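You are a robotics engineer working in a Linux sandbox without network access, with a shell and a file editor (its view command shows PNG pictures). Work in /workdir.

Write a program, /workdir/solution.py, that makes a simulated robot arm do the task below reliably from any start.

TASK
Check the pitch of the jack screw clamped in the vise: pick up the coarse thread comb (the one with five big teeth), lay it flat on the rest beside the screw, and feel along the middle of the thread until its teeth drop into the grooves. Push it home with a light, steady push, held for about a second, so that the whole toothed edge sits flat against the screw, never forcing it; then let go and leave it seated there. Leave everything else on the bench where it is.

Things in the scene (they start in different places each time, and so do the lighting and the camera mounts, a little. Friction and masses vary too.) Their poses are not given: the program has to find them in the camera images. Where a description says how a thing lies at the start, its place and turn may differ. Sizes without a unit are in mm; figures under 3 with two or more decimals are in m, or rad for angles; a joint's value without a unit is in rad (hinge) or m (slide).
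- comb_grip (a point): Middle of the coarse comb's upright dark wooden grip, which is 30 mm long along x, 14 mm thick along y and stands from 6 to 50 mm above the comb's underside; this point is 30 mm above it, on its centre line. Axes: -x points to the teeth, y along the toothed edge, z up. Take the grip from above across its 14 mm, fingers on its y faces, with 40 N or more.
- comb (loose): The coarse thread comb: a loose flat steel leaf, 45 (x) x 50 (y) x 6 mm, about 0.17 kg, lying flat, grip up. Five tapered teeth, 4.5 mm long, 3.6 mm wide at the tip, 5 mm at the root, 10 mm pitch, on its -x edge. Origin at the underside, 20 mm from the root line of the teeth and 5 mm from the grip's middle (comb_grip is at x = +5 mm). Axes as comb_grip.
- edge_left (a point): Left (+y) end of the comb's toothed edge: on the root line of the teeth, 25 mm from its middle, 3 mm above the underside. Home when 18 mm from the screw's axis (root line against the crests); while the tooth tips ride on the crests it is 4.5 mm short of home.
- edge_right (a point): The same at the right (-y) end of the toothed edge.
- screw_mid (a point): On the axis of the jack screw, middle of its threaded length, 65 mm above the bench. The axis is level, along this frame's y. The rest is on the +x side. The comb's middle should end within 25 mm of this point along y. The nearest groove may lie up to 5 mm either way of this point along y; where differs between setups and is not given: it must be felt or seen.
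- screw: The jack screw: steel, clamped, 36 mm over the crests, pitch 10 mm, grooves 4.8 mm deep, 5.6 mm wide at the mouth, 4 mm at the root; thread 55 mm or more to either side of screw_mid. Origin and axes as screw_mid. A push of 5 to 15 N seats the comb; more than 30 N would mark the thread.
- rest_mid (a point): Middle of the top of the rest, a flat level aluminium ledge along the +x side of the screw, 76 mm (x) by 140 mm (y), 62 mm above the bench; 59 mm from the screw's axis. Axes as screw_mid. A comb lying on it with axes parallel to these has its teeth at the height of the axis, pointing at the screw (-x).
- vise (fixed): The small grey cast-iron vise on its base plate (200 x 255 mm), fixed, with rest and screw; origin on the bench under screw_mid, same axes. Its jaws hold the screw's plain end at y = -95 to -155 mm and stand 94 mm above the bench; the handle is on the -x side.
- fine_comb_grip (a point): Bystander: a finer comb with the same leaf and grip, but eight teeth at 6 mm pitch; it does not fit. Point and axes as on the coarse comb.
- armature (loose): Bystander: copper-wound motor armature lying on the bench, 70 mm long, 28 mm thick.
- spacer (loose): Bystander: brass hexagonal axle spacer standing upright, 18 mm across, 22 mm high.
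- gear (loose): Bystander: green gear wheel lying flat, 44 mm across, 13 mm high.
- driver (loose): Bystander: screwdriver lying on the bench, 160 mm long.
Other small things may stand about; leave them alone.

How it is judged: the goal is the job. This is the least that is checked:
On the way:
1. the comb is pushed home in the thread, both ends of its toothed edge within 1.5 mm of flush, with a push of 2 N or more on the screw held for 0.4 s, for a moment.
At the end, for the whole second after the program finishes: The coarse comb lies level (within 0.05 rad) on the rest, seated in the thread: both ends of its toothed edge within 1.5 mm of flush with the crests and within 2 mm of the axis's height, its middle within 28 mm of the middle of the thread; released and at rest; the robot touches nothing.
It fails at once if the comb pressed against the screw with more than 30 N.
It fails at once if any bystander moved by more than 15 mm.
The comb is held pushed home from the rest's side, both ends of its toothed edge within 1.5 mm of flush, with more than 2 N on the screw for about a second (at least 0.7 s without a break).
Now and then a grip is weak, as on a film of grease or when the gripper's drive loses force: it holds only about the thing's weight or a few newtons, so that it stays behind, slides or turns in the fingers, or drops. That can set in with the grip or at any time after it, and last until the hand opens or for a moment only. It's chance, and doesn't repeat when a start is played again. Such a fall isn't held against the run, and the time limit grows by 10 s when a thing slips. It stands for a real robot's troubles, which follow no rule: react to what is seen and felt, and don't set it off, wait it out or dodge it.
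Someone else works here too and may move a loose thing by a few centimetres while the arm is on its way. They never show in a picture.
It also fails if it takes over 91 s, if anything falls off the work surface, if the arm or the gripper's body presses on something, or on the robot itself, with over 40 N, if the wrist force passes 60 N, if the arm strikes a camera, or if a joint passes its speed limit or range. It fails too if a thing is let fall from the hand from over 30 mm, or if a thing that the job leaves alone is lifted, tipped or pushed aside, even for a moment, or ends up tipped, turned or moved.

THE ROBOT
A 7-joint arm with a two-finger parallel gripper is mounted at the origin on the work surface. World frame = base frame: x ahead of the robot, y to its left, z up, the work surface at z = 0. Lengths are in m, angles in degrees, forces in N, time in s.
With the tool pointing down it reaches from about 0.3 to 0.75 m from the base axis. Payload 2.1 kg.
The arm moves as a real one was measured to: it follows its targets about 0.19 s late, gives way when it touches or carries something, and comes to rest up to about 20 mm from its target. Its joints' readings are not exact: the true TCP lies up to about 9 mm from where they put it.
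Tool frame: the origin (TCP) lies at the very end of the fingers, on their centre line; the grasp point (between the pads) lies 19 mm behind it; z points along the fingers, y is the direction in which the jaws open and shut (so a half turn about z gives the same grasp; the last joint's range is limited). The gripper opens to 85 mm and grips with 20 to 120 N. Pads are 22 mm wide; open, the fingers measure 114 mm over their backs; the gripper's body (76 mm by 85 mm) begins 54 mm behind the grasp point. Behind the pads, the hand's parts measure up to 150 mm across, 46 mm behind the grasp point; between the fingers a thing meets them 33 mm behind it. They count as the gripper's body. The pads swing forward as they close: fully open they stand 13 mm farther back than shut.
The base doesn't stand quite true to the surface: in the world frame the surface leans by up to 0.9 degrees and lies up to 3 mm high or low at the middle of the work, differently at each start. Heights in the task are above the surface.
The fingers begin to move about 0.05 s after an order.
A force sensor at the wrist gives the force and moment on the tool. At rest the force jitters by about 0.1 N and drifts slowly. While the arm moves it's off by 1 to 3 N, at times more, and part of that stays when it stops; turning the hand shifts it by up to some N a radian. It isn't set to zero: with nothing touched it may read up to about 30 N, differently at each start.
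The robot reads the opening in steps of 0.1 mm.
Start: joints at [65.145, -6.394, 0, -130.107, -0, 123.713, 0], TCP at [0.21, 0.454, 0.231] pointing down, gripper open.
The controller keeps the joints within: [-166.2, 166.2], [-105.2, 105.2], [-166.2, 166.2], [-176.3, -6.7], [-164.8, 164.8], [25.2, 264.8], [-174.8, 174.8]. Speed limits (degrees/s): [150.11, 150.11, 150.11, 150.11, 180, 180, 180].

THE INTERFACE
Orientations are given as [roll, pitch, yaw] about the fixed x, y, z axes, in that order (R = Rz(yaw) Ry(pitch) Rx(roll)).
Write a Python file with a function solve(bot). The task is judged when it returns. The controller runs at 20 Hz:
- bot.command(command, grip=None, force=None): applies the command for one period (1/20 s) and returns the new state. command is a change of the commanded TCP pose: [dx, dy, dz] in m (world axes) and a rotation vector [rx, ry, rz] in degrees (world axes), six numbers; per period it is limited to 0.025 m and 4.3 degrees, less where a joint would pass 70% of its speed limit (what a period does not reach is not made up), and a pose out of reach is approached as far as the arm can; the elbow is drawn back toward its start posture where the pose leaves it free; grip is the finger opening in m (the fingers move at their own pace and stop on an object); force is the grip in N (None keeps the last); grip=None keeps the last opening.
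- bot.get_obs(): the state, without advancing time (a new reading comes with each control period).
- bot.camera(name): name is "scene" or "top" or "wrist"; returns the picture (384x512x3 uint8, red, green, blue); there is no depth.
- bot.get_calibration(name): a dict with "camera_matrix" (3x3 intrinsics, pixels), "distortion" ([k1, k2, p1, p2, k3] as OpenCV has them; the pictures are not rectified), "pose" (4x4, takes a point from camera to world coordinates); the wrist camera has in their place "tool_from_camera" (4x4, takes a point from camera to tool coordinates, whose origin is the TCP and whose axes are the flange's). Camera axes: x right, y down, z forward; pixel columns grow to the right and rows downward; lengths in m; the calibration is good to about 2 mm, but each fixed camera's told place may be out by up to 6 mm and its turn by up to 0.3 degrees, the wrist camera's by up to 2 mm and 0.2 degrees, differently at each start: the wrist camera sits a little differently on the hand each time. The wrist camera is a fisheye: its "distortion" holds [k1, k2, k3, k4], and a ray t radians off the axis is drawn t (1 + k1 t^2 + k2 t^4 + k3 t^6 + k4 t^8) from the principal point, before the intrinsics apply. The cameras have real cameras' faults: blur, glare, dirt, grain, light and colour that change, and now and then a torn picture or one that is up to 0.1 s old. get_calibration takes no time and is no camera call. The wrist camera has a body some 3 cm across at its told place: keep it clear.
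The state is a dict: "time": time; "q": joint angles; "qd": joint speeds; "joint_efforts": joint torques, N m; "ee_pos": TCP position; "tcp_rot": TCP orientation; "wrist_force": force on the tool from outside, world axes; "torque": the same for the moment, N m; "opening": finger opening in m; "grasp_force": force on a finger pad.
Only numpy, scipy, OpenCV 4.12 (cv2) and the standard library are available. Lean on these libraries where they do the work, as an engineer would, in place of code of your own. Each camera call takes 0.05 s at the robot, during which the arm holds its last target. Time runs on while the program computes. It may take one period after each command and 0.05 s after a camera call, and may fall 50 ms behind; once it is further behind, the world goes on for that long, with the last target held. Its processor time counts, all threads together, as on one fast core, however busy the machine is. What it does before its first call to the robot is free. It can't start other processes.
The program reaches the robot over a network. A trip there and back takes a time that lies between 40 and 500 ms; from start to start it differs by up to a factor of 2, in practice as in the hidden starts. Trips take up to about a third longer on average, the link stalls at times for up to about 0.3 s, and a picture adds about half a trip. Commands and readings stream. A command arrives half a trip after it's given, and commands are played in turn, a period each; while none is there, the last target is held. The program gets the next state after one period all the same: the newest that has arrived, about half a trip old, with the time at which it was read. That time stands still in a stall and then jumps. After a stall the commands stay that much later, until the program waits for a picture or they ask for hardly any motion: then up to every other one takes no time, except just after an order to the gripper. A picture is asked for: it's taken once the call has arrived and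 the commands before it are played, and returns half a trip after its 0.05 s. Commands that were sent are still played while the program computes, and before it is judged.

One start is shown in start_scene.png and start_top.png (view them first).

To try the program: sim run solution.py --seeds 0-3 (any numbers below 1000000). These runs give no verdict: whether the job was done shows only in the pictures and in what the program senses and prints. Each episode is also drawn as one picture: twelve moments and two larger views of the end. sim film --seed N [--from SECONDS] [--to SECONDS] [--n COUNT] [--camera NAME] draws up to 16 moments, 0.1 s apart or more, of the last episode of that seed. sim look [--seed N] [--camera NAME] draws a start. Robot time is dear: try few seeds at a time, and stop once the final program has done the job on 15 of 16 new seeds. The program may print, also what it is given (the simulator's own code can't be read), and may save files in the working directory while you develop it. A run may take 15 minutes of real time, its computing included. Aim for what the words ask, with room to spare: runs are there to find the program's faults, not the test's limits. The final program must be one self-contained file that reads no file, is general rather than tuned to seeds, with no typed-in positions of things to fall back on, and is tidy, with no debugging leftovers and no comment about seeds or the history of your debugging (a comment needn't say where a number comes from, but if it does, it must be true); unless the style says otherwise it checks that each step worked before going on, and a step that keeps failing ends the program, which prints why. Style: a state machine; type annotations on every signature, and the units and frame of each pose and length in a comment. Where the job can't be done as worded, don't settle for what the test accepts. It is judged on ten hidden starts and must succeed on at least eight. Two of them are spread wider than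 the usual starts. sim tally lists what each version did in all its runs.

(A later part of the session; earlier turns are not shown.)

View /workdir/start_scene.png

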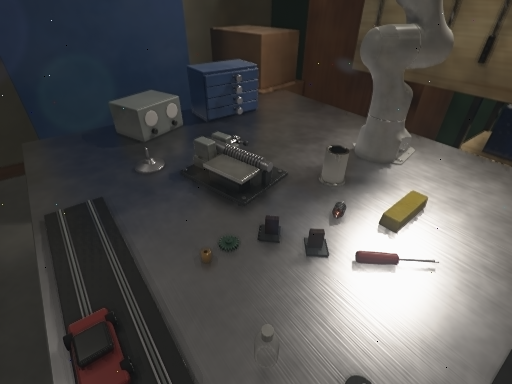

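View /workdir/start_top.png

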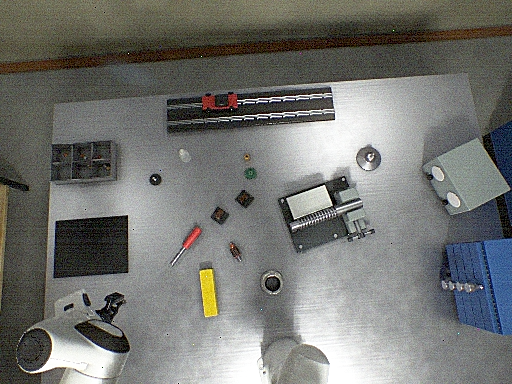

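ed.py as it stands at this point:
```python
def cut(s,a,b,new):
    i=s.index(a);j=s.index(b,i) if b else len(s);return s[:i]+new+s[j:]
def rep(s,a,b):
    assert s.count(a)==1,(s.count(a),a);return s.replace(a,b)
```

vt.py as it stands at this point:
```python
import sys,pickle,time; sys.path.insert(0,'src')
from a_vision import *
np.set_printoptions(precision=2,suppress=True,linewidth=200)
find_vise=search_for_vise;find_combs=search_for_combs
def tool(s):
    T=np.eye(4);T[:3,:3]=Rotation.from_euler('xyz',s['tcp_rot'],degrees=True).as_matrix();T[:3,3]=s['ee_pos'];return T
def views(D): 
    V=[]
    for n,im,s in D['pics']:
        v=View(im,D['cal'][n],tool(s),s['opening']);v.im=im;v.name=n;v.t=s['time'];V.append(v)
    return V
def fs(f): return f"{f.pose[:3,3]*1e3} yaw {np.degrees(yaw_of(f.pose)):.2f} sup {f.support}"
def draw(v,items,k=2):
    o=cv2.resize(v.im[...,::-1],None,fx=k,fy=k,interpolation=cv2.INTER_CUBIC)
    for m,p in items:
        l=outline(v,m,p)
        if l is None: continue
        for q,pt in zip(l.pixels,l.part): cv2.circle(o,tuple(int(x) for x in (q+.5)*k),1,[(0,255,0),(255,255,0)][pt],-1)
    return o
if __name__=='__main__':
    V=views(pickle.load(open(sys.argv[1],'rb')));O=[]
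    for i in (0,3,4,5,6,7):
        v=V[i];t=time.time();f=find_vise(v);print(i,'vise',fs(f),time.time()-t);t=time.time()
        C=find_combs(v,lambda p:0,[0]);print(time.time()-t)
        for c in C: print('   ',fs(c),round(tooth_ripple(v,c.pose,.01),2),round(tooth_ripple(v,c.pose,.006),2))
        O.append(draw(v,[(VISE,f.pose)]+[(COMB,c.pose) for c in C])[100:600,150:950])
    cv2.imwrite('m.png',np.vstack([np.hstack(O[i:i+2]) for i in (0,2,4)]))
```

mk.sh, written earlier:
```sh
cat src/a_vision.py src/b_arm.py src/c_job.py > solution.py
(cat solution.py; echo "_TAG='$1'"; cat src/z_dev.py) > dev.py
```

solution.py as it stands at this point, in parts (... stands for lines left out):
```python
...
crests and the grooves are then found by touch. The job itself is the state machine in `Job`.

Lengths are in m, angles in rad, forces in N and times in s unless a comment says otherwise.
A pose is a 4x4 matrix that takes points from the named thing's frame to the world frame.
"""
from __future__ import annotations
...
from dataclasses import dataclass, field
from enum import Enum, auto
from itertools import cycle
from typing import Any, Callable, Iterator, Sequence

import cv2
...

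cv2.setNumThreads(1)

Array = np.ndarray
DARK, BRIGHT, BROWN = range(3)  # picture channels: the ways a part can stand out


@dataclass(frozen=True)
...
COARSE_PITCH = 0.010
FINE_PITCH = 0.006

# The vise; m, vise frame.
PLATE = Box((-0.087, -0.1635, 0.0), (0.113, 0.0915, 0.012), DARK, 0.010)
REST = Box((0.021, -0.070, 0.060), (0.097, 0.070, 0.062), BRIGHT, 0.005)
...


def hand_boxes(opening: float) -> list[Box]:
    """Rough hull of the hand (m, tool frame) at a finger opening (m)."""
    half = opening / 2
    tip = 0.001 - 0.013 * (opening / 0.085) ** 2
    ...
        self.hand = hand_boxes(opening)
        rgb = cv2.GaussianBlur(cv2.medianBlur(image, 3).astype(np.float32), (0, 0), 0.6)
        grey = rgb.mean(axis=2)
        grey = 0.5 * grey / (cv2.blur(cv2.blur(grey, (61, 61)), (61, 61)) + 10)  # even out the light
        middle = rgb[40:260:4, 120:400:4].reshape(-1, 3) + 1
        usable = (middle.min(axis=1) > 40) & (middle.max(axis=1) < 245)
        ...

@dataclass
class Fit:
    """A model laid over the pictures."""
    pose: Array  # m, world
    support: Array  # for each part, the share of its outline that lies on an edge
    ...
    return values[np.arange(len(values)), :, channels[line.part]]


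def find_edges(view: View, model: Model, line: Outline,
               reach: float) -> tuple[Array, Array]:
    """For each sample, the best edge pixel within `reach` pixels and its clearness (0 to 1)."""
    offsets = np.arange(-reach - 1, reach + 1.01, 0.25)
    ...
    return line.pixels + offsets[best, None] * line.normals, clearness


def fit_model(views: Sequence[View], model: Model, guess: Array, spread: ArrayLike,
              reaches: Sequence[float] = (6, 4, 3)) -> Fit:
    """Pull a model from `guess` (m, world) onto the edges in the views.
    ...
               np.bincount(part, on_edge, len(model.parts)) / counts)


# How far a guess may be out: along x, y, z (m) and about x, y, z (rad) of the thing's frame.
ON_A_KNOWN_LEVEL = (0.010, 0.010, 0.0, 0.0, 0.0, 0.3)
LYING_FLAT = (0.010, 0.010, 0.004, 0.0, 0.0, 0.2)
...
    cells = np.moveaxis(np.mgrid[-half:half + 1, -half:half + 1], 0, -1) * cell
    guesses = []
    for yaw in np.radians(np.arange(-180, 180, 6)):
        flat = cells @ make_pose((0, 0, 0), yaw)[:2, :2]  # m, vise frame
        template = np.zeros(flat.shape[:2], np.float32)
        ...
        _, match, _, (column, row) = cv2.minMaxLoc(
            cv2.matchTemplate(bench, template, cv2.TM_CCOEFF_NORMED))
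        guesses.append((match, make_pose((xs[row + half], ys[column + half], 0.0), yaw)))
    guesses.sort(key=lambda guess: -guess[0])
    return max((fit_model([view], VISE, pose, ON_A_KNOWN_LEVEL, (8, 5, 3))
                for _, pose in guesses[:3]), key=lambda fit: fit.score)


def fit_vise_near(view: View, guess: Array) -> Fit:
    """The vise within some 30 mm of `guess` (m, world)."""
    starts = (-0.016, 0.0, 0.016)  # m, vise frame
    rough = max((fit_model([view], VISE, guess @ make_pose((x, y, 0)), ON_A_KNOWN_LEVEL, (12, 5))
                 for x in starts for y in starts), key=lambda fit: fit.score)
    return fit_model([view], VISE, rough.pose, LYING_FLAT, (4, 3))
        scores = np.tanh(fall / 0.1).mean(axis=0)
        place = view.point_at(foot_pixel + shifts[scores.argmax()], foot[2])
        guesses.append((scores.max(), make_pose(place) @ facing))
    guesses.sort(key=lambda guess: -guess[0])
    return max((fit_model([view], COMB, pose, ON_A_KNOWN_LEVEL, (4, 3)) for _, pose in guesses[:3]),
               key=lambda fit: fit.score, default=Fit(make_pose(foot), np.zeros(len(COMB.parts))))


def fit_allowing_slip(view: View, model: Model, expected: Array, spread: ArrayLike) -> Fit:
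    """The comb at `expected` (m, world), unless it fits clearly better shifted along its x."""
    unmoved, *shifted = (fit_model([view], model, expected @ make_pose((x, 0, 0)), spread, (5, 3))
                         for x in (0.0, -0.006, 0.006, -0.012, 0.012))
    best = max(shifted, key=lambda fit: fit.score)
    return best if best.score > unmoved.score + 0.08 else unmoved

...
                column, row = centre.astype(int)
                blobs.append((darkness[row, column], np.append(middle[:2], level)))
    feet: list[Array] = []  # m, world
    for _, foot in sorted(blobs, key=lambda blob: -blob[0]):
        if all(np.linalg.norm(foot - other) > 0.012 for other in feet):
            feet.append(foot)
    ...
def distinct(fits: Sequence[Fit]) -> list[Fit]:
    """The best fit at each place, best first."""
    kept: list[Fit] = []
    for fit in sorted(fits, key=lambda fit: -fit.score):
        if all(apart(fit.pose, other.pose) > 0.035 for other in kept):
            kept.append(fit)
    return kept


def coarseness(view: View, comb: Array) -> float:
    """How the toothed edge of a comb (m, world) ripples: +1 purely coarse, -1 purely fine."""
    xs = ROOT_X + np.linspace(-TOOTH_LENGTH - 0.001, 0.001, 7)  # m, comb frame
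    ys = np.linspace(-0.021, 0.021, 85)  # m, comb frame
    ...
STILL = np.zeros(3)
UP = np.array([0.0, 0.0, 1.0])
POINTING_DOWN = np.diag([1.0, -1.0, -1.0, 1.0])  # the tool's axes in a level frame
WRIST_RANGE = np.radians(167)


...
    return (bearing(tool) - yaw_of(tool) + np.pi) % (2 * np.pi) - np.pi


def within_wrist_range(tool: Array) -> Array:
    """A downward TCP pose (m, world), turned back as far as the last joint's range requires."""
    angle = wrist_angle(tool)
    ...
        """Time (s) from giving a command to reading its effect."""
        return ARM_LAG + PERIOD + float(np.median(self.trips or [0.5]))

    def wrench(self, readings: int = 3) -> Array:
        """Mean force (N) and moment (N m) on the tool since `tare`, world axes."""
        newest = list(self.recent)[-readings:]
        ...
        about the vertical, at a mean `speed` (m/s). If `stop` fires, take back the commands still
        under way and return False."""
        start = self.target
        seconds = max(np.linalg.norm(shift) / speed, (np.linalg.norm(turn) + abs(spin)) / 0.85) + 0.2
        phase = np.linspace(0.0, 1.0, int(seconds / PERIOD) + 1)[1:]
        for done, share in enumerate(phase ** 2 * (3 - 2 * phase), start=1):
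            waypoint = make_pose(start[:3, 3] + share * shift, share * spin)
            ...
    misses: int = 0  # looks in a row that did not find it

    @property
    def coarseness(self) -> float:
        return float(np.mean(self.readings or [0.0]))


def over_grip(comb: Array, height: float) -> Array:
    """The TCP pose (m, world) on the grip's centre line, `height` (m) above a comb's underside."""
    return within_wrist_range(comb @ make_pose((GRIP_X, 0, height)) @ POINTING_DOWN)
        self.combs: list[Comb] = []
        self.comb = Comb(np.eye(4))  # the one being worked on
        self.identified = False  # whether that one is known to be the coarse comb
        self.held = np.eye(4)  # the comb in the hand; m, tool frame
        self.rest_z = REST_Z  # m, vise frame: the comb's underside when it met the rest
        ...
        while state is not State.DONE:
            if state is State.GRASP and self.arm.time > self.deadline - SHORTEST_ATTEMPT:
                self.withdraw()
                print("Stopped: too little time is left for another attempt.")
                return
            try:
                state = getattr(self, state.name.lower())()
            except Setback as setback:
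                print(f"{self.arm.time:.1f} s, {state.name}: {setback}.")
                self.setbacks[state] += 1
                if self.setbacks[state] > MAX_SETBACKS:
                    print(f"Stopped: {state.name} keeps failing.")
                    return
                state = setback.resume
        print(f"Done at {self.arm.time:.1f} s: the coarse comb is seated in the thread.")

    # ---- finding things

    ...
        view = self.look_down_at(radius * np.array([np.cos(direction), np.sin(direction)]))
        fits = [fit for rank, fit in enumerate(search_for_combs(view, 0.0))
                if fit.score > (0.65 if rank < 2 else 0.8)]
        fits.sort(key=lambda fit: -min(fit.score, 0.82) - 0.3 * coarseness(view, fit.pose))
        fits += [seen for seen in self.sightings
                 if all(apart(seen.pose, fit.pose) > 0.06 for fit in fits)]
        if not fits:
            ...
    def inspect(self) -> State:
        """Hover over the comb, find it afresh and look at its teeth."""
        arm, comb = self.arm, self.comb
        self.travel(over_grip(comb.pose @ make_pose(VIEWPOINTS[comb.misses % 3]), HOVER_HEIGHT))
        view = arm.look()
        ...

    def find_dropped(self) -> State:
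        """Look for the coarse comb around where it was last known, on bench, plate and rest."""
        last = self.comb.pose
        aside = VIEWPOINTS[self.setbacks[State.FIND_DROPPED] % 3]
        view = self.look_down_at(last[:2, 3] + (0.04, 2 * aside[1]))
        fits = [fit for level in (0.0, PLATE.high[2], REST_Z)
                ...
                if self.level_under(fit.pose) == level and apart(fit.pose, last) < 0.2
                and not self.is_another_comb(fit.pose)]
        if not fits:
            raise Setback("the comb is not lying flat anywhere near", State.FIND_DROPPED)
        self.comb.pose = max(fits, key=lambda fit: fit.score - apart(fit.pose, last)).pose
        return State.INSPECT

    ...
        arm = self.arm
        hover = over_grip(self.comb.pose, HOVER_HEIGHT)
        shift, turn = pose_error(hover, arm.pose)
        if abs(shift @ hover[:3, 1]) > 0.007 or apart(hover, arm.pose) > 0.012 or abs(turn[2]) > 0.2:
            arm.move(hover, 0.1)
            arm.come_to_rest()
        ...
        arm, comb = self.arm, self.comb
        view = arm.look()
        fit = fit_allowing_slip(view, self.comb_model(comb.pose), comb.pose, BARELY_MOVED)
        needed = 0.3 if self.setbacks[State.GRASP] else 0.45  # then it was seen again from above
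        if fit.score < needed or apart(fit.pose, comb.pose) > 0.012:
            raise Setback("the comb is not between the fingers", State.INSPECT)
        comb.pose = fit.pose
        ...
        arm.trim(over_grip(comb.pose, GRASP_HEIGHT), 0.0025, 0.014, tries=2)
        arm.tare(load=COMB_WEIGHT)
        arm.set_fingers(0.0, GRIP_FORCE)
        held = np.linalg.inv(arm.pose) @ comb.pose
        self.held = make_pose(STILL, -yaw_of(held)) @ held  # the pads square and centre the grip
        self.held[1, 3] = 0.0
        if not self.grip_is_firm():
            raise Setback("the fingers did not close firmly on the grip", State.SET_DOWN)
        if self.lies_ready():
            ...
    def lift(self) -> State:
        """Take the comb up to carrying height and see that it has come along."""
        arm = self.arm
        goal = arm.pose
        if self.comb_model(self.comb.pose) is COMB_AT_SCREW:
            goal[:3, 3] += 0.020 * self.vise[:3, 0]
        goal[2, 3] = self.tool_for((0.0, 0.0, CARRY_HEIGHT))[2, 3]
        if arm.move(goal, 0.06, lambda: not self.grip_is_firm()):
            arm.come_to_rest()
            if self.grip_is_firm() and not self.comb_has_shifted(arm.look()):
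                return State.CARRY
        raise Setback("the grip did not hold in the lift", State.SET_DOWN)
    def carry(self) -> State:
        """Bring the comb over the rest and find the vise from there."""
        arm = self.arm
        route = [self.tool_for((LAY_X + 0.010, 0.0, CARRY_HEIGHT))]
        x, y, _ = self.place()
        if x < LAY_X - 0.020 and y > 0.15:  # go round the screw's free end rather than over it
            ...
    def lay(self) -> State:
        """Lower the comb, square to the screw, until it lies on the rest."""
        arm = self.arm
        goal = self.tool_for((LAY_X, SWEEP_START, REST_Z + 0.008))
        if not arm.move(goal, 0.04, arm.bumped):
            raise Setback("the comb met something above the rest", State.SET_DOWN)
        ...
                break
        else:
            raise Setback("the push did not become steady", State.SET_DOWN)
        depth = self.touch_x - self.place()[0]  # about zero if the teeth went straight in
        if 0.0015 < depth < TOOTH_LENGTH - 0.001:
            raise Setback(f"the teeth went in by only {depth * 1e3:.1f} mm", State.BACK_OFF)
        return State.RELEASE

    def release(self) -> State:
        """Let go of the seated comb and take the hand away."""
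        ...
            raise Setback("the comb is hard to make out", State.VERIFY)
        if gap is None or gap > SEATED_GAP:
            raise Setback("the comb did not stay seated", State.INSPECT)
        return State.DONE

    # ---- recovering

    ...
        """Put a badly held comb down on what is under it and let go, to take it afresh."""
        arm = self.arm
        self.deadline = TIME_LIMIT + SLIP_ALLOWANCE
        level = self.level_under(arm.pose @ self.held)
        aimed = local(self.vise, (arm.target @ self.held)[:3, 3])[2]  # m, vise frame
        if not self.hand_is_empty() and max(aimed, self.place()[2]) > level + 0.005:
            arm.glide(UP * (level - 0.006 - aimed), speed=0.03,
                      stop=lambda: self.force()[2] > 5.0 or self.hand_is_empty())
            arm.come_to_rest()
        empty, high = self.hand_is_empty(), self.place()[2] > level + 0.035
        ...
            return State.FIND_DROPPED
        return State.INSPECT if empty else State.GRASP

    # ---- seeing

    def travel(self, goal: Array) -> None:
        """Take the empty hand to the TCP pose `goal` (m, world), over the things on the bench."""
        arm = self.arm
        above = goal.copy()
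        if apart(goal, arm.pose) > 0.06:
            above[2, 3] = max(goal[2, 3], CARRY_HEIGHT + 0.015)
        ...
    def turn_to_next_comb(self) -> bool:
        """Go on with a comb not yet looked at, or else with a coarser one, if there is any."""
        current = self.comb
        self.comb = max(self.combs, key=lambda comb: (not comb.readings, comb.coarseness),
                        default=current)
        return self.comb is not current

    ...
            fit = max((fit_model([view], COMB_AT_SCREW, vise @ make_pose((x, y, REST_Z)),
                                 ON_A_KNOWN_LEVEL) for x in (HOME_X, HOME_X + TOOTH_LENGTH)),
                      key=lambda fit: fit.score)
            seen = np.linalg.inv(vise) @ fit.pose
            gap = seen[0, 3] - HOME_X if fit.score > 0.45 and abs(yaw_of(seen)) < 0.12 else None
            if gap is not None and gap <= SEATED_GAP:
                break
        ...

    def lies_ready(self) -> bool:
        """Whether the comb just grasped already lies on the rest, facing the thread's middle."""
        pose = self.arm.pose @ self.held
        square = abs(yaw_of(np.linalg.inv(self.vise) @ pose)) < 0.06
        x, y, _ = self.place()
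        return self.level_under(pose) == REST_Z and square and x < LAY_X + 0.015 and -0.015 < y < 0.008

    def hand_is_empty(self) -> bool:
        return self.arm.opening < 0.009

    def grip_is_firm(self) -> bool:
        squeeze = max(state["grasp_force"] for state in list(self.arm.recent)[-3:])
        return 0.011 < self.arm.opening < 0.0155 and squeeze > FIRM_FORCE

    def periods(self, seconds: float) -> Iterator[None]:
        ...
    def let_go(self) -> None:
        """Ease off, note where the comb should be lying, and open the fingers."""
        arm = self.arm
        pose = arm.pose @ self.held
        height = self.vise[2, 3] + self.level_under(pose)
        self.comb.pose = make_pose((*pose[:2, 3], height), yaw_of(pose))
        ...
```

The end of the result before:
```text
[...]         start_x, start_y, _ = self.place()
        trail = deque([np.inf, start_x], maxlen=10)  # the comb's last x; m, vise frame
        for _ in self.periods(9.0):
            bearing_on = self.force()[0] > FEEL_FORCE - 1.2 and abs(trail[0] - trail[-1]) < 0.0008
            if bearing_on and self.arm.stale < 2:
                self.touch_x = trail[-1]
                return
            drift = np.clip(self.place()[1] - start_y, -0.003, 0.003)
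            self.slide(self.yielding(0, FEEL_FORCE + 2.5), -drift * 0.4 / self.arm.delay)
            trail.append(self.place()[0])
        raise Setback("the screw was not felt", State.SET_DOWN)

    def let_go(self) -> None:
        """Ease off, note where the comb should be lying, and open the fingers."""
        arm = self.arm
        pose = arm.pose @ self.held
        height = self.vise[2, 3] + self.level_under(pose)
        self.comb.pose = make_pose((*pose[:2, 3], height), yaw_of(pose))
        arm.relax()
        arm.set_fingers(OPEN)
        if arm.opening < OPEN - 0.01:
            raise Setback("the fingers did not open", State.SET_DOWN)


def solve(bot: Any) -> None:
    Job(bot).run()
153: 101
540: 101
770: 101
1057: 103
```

```bash
cd /workdir; python3 - <<'E'
from ed import *
import re
s=open('src/a_vision.py').read()
s=cut(s,"def fit_model","# How far a guess",'''def fit_model(view: View, model: Model, guess: Array, spread: ArrayLike,
              reaches: Sequence[float] = (6, 4, 3)) -> Fit:
    """Pull a model from `guess` (m, world) onto the edges within `reaches` (pixels) in turn.

    `spread` is how far the guess may be out along (m) and about (rad) the model's axes. Each part
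    may also swell or shrink by a pixel or so, as blur and glare make it do.
    """
    parts = len(model.parts)
    unknowns = np.zeros(6 + parts)  # pose change in units of `spread`, swell in half pixels

    def misses(values: Array) -> Array:
        pixels = view.project(transform(nudged(guess, values[:6] * spread), line.points))
        return np.sum((pixels - edges) * line.normals, axis=1) + 0.5 * values[6 + line.part]

    def residuals(values: Array) -> Array:
        return np.concatenate([misses(values) * clearness, values])

    for reach in reaches:
        line = outline(view, model, nudged(guess, unknowns[:6] * spread))
        if line is None:
            return Fit(guess, np.zeros(parts))
        edges, clearness = find_edges(view, model, line, reach)
        unknowns = least_squares(residuals, unknowns, loss="cauchy", f_scale=reach / 2.5,
                                 max_nfev=6, ftol=1e-2).x
    on_edge = clearness * np.exp(-0.5 * (misses(unknowns) / 1.2) ** 2)
    counts = np.maximum(np.bincount(line.part, minlength=parts), 5)
    return Fit(nudged(guess, unknowns[:6] * spread), np.bincount(line.part, on_edge, parts) / counts)


def best_of(fits: Iterable[Fit]) -> Fit:
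    return max(fits, key=attrgetter("score"))


def ranked(scored: Iterable[tuple[float, Item]]) -> list[Item]:
    """The items of (score, item) pairs, highest score first."""
    return [item for _, item in sorted(scored, key=itemgetter(0), reverse=True)]


''')
s=rep(s,"    return Fit(nudged(guess, unknowns[:6] * spread), np.bincount(line.part, on_edge, parts) / counts)","    support = np.bincount(line.part, on_edge, parts) / counts\n    return Fit(nudged(guess, unknowns[:6] * spread), support)")
s=s.replace("[view]","view")
s=cut(s,"    guesses.sort(key=lambda guess: -guess[0])\n    return max((fit_model(view, VISE","\n\ndef fit_vise_near",'''    return best_of(fit_model(view, VISE, pose, ON_A_KNOWN_LEVEL, (8, 5, 3))
                   for pose in ranked(guesses)[:6])
''')
s=cut(s,"    rough = max(","    return fit_model(view, VISE, rough",'''    rough = best_of(fit_model(view, VISE, guess @ make_pose((x, y, 0)), ON_A_KNOWN_LEVEL, (12, 5))
                    for x in starts for y in starts)
''')
s=cut(s,"    guesses.sort(key=lambda guess: -guess[0])\n    return max((fit_model(view, COMB","\n\ndef fit_allowing",'''    if not guesses:
        return Fit(make_pose(foot), np.zeros(len(COMB.parts)))
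    return best_of(fit_model(view, COMB, pose, ON_A_KNOWN_LEVEL, (4, 3))
                   for pose in ranked(guesses)[:3])
''')
s=rep(s,"max(shifted, key=lambda fit: fit.score)","best_of(shifted)")
s=rep(s,"for _, foot in sorted(blobs, key=lambda blob: -blob[0]):","for foot in ranked(blobs):")
s=rep(s,"sorted(fits, key=lambda fit: -fit.score)","ranked((fit.score, fit) for fit in fits)")
s=rep(s,"from typing import Any, Callable, Iterator, Sequence","from operator import attrgetter, itemgetter\nfrom typing import Any, Callable, Iterable, Iterator, Sequence, TypeVar")
s=rep(s,"Array = np.ndarray\n",'Array = np.ndarray\nItem = TypeVar("Item")\n')
s=rep(s,"+ 10)  # even out the light","+ 10)  # evens the light")
s=rep(s,"line: Outline,\n               reach: float)","line: Outline, reach: float)")
s=rep(s,"A pose is a 4x4 matrix that takes points from the named thing's frame to the world frame.","A pose is a 4x4 matrix that takes points from a thing's own frame to the frame its comment names.\nThe comb frame has its origin on the comb's underside and -x toward the teeth; the vise frame has\nits origin on the bench under the thread's middle, y along the screw and +x toward the rest.")
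s=rep(s,"A model laid over the pictures.","A model laid over a picture.")
open('src/a_vision.py','w').write(s)

s=open('src/b_arm.py').read()
s=cut(s,"def within_wrist_range","class Arm","")
s=rep(s,"    def wrench(",'''    def within_wrist_range(self, tool: Array) -> Array:
        """A downward TCP pose (m, world), turned back as far as the last joint's range requires."""
        angle = wrist_angle(tool)
        if abs(angle) > np.radians(176) and angle * wrist_angle(self.target) < 0:
            angle -= np.copysign(2 * np.pi, angle)  # either end would do: keep to the nearer one
        return tool @ make_pose(STILL, np.clip(angle, -WRIST_RANGE, WRIST_RANGE) - angle)

    def wrench(''')
s=rep(s,"WRIST_RANGE = np.radians(167)","WRIST_RANGE = np.radians(167)  # rad either way, short of the last joint's limits\nTURN_SPEED = 0.85  # rad/s, mean")
s=rep(s,"        seconds = max(np.linalg.norm(shift) / speed, (np.linalg.norm(turn) + abs(spin)) / 0.85) + 0.2\n","        angle = np.linalg.norm(turn) + abs(spin)\n        seconds = max(np.linalg.norm(shift) / speed, angle / TURN_SPEED) + 0.2\n")
open('src/b_arm.py','w').write(s)

s=open('src/c_job.py').read()
s=s.replace("[view]","view")
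s=cut(s,"def over_grip","class Job","")
s=s.replace("over_grip(","self.over_grip(")
s=rep(s,"    # ---- seeing\n",'''    # ---- moving about and seeing

    def over_grip(self, comb: Array, height: float) -> Array:
        """The TCP pose on the grip's centre line, `height` (m) above a comb (both m, world)."""
        return self.arm.within_wrist_range(comb @ make_pose((GRIP_X, 0, height)) @ POINTING_DOWN)
''')
s=rep(s,"        self.travel(self.over_grip(comb.pose @ make_pose(VIEWPOINTS[comb.misses % 3]), HOVER_HEIGHT))\n","        aside = make_pose(VIEWPOINTS[comb.misses % len(VIEWPOINTS)])\n        self.travel(self.over_grip(comb.pose @ aside, HOVER_HEIGHT))\n")
s=rep(s,"FIND_DROPPED] % 3]","FIND_DROPPED] % len(VIEWPOINTS)]")
s=rep(s,"        fits.sort(key=lambda fit: -min(fit.score, 0.82) - 0.3 * coarseness(view, fit.pose))\n","        fits = ranked((min(fit.score, 0.82) + 0.3 * coarseness(view, fit.pose), fit)\n                      for fit in fits)\n")
s=rep(s,"max(fits, key=lambda fit: fit.score - apart(fit.pose, last)).pose","ranked((fit.score - apart(fit.pose, last), fit.pose) for fit in fits)[0]")
s=rep(s,'''            raise Setback("the comb is not lying flat anywhere near", State.FIND_DROPPED)''','''            resume = State.SURVEY if self.setbacks[State.FIND_DROPPED] >= 2 else State.FIND_DROPPED
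            raise Setback("the comb is not lying flat anywhere near", resume)''')
s=rep(s,"        if abs(shift @ hover[:3, 1]) > 0.007 or apart(hover, arm.pose) > 0.012 or abs(turn[2]) > 0.2:","        if abs(shift @ hover[:3, 1]) > 0.007 or np.hypot(*shift[:2]) > 0.012 or abs(turn[2]) > 0.2:")
s=rep(s,"lambda: not self.grip_is_firm()","self.grip_is_weak")
s=rep(s,"if self.grip_is_firm() and not self.comb_has_shifted(arm.look()):","if not (self.grip_is_weak() or self.comb_has_shifted(arm.look())):")
s=s.replace("not self.grip_is_firm()","self.grip_is_weak()").replace("def grip_is_firm","def grip_is_weak")
s=rep(s,"return 0.011 < self.arm.opening < 0.0155 and squeeze > FIRM_FORCE","return squeeze < FIRM_FORCE or not 0.011 < self.arm.opening < 0.0155  # m, about the grip's")
s=s.replace("# m, about the grip's","# m")
s=rep(s,"        return self.arm.opening < 0.009\n","        return self.arm.opening < 0.009  # m\n\n    def comb_is_down(self) -> bool:\n        return self.force()[2] > 2 * REST_FORCE or self.hand_is_empty()\n")
s=rep(s,"speed=0.03,\n                      stop=lambda: self.force()[2] > 5.0 or self.hand_is_empty())","speed=0.03, stop=self.comb_is_down)")
s=rep(s,"max(self.combs, key=lambda comb: (not comb.readings, comb.coarseness),\n                        default=current)",'max(self.combs, key=attrgetter("unread", "coarseness"), default=current)')
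s=rep(s,"    @property\n    def coarseness","    @property\n    def unread(self) -> bool:\n        return not self.readings\n\n    @property\n    def coarseness")
s=cut(s,"            fit = max((fit_model(view, COMB_AT_SCREW","            seen = np.linalg",'''            fit = best_of(fit_model(view, COMB_AT_SCREW, vise @ make_pose((x, y, REST_Z)),
                                    ON_A_KNOWN_LEVEL) for x in (HOME_X, HOME_X + TOOTH_LENGTH))
''')
s=rep(s,"seen = np.linalg.inv(vise) @ fit.pose\n","seen = np.linalg.inv(vise) @ fit.pose  # m, vise frame\n")
s=rep(s,"        return self.level_under(pose) == REST_Z and square and x < LAY_X + 0.015 and -0.015 < y < 0.008","        near = x < LAY_X + 0.015 and -0.015 < y < 0.008  # m, vise frame\n        return self.level_under(pose) == REST_Z and square and near")
s=rep(s,"        needed = 0.3 if self.setbacks[State.GRASP] else 0.45  # then it was seen again from above\n","        # A poor picture will do once the comb's place has been confirmed from above a second time.\n        needed = 0.3 if self.setbacks[State.GRASP] else 0.45\n")
s=rep(s,'print(f"{self.arm.time:.1f} s, {state.name}: {setback}.")','self.say(f"{state.name}: {setback}")')
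s=rep(s,'print(f"Stopped: {state.name} keeps failing.")','self.say(f"stopped, because {state.name} keeps failing")')
s=rep(s,'print("Stopped: too little time is left for another attempt.")','self.say("stopped, because too little time is left for another attempt")')
s=rep(s,'''        print(f"Done at {self.arm.time:.1f} s: the coarse comb is seated in the thread.")
''','''
    def say(self, message: str) -> None:
        print(f"{self.arm.time:.1f} s: {message}.")
''')
s=rep(s,"        return State.RELEASE\n",'''        self.say(f"pushed with {self.force()[0]:.1f} N, {depth * 1e3:.1f} mm past first touch")
        return State.RELEASE
''')
s=rep(s,"        return State.DONE\n",'''        self.say(f"done; the coarse comb is seen seated, {gap * 1e3:+.1f} mm from home")
        return State.DONE
''')
s=rep(s,"self.place()[0]  # about zero","self.place()[0]  # m; about zero")
for a,c in (("        last = self.comb.pose","m, world"),("        hover = self.over_grip(self.comb.pose, HOVER_HEIGHT)","m, world"),("        held = np.linalg.inv(arm.pose) @ comb.pose","m, tool frame"),("        goal = arm.pose","m, world"),("        route = [self.tool_for((LAY_X + 0.010, 0.0, CARRY_HEIGHT))]","m, world"),("        goal = self.tool_for((LAY_X, SWEEP_START, REST_Z + 0.008))","m, world"),("        level = self.level_under(arm.pose @ self.held)","m, vise frame"),("        above = goal.copy()","m, world"),("        pose = self.arm.pose @ self.held","m, world"),("        pose = arm.pose @ self.held","m, world")):
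    s=rep(s,a+"\n",a+"  # "+c+"\n")
open('src/c_job.py','w').write(s)
E
sh mk.sh f; grep -n lambda solution.py; awk 'length>100{print FNR": "length}' solution.py
for s in $(seq 100 129); do sim look --seed $s --camera top; done | awk '{print $2}' > looks.txt
cat > v8.py <<'E'
from vt import *
import glob
for f in sorted(glob.glob('data/[cd]_*.pkl')):
    D=pickle.load(open(f,'rb'));q=np.array([s['q'] for _,_,s in D['log']]);print(f,q[:,6].min().round(1),q[:,6].max().round(1),end=' | ')
print()
cals=[pickle.load(open(f,'rb'))['cal']['top'] for f in sorted(glob.glob('data/[cd]_*.pkl'))][::3]
O=[]
for p in open('looks.txt').read().split():
    im=cv2.imread(p)[...,::-1].copy();R=[]
    for c in cals:
        v=View(im,c,make_pose((.21,.45,.23))@np.diag([1,-1,-1,1.]),.085);v.im=im;R.append((find_vise(v),v))
    f,v=max(R,key=lambda r:r[0].score);C=find_combs(v,0)[:2];print(f.support,[round(c.score,2) for c in C])
    O.append(draw(v,[(VISE,f.pose)]+[(COMB,c.pose) for c in C],1)[100:300,130:440])
cv2.imwrite('m.png',np.vstack([np.hstack(O[i:i+5]) for i in range(0,30,5)]))
E
OPENBLAS_NUM_THREADS=1 python3 v8.py
```

View /workdir/m.png

```text
data/c_0164.pkl -19.8 15.2 | data/c_0902.pkl -99.7 15.3 | data/c_1213.pkl -16.8 120.8 | data/c_3517.pkl -18.5 137.3 | data/c_9160.pkl -164.5 19.2 | data/c_9360.pkl -57.0 19.0 | data/d_0810.pkl -164.2 16.5 | data/d_3754.pkl -94.7 16.6 | data/d_4617.pkl -19.2 21.1 | data/d_5100.pkl -0.0 164.7 | data/d_5802.pkl -5.2 17.3 | data/d_8696.pkl -163.8 22.9 | 
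[0.98 0.99] [0.93, 0.89]
[0.9  0.95] [0.96, 0.95]
[0.93 0.97] [0.95, 0.93]
[0.98 0.98] [0.93, 0.91]
[0.76 0.97] [0.93, 0.92]
[0.73 0.97] [0.94, 0.91]
[0.98 0.97] [0.91, 0.9]
[0.91 0.98] [0.95, 0.9]
[0.64 0.97] [0.97, 0.94]
[0.79 0.99] [0.96, 0.93]
[0.76 0.96] [0.92, 0.9]
[0.89 0.98] [0.94, 0.92]
[0.86 0.98] [0.95, 0.9]
[0.83 0.98] [0.94, 0.85]
[0.96 0.96] [0.91, 0.88]
[0.8  0.98] [0.71, 0.66]
[0.98 0.97] [0.92]
[0.77 0.79] [0.97, 0.93]
[0.86 0.98] [0.94, 0.94]
[0.9  0.97] [0.96, 0.95]
[0.85 0.98] [0.95, 0.93]
[0.81 0.97] [0.95, 0.9]
[0.84 0.98] [0.96, 0.94]
[0.73 0.96] [0.92, 0.88]
[0.79 0.98] [0.95, 0.93]
[0.96 0.98] [0.9, 0.71]
[0.84 0.93] [0.98, 0.97]
[0.72 0.97] [0.96, 0.91]
[0.89 0.98] [0.96, 0.96]
[0.97 0.98] [0.97, 0.97]
```

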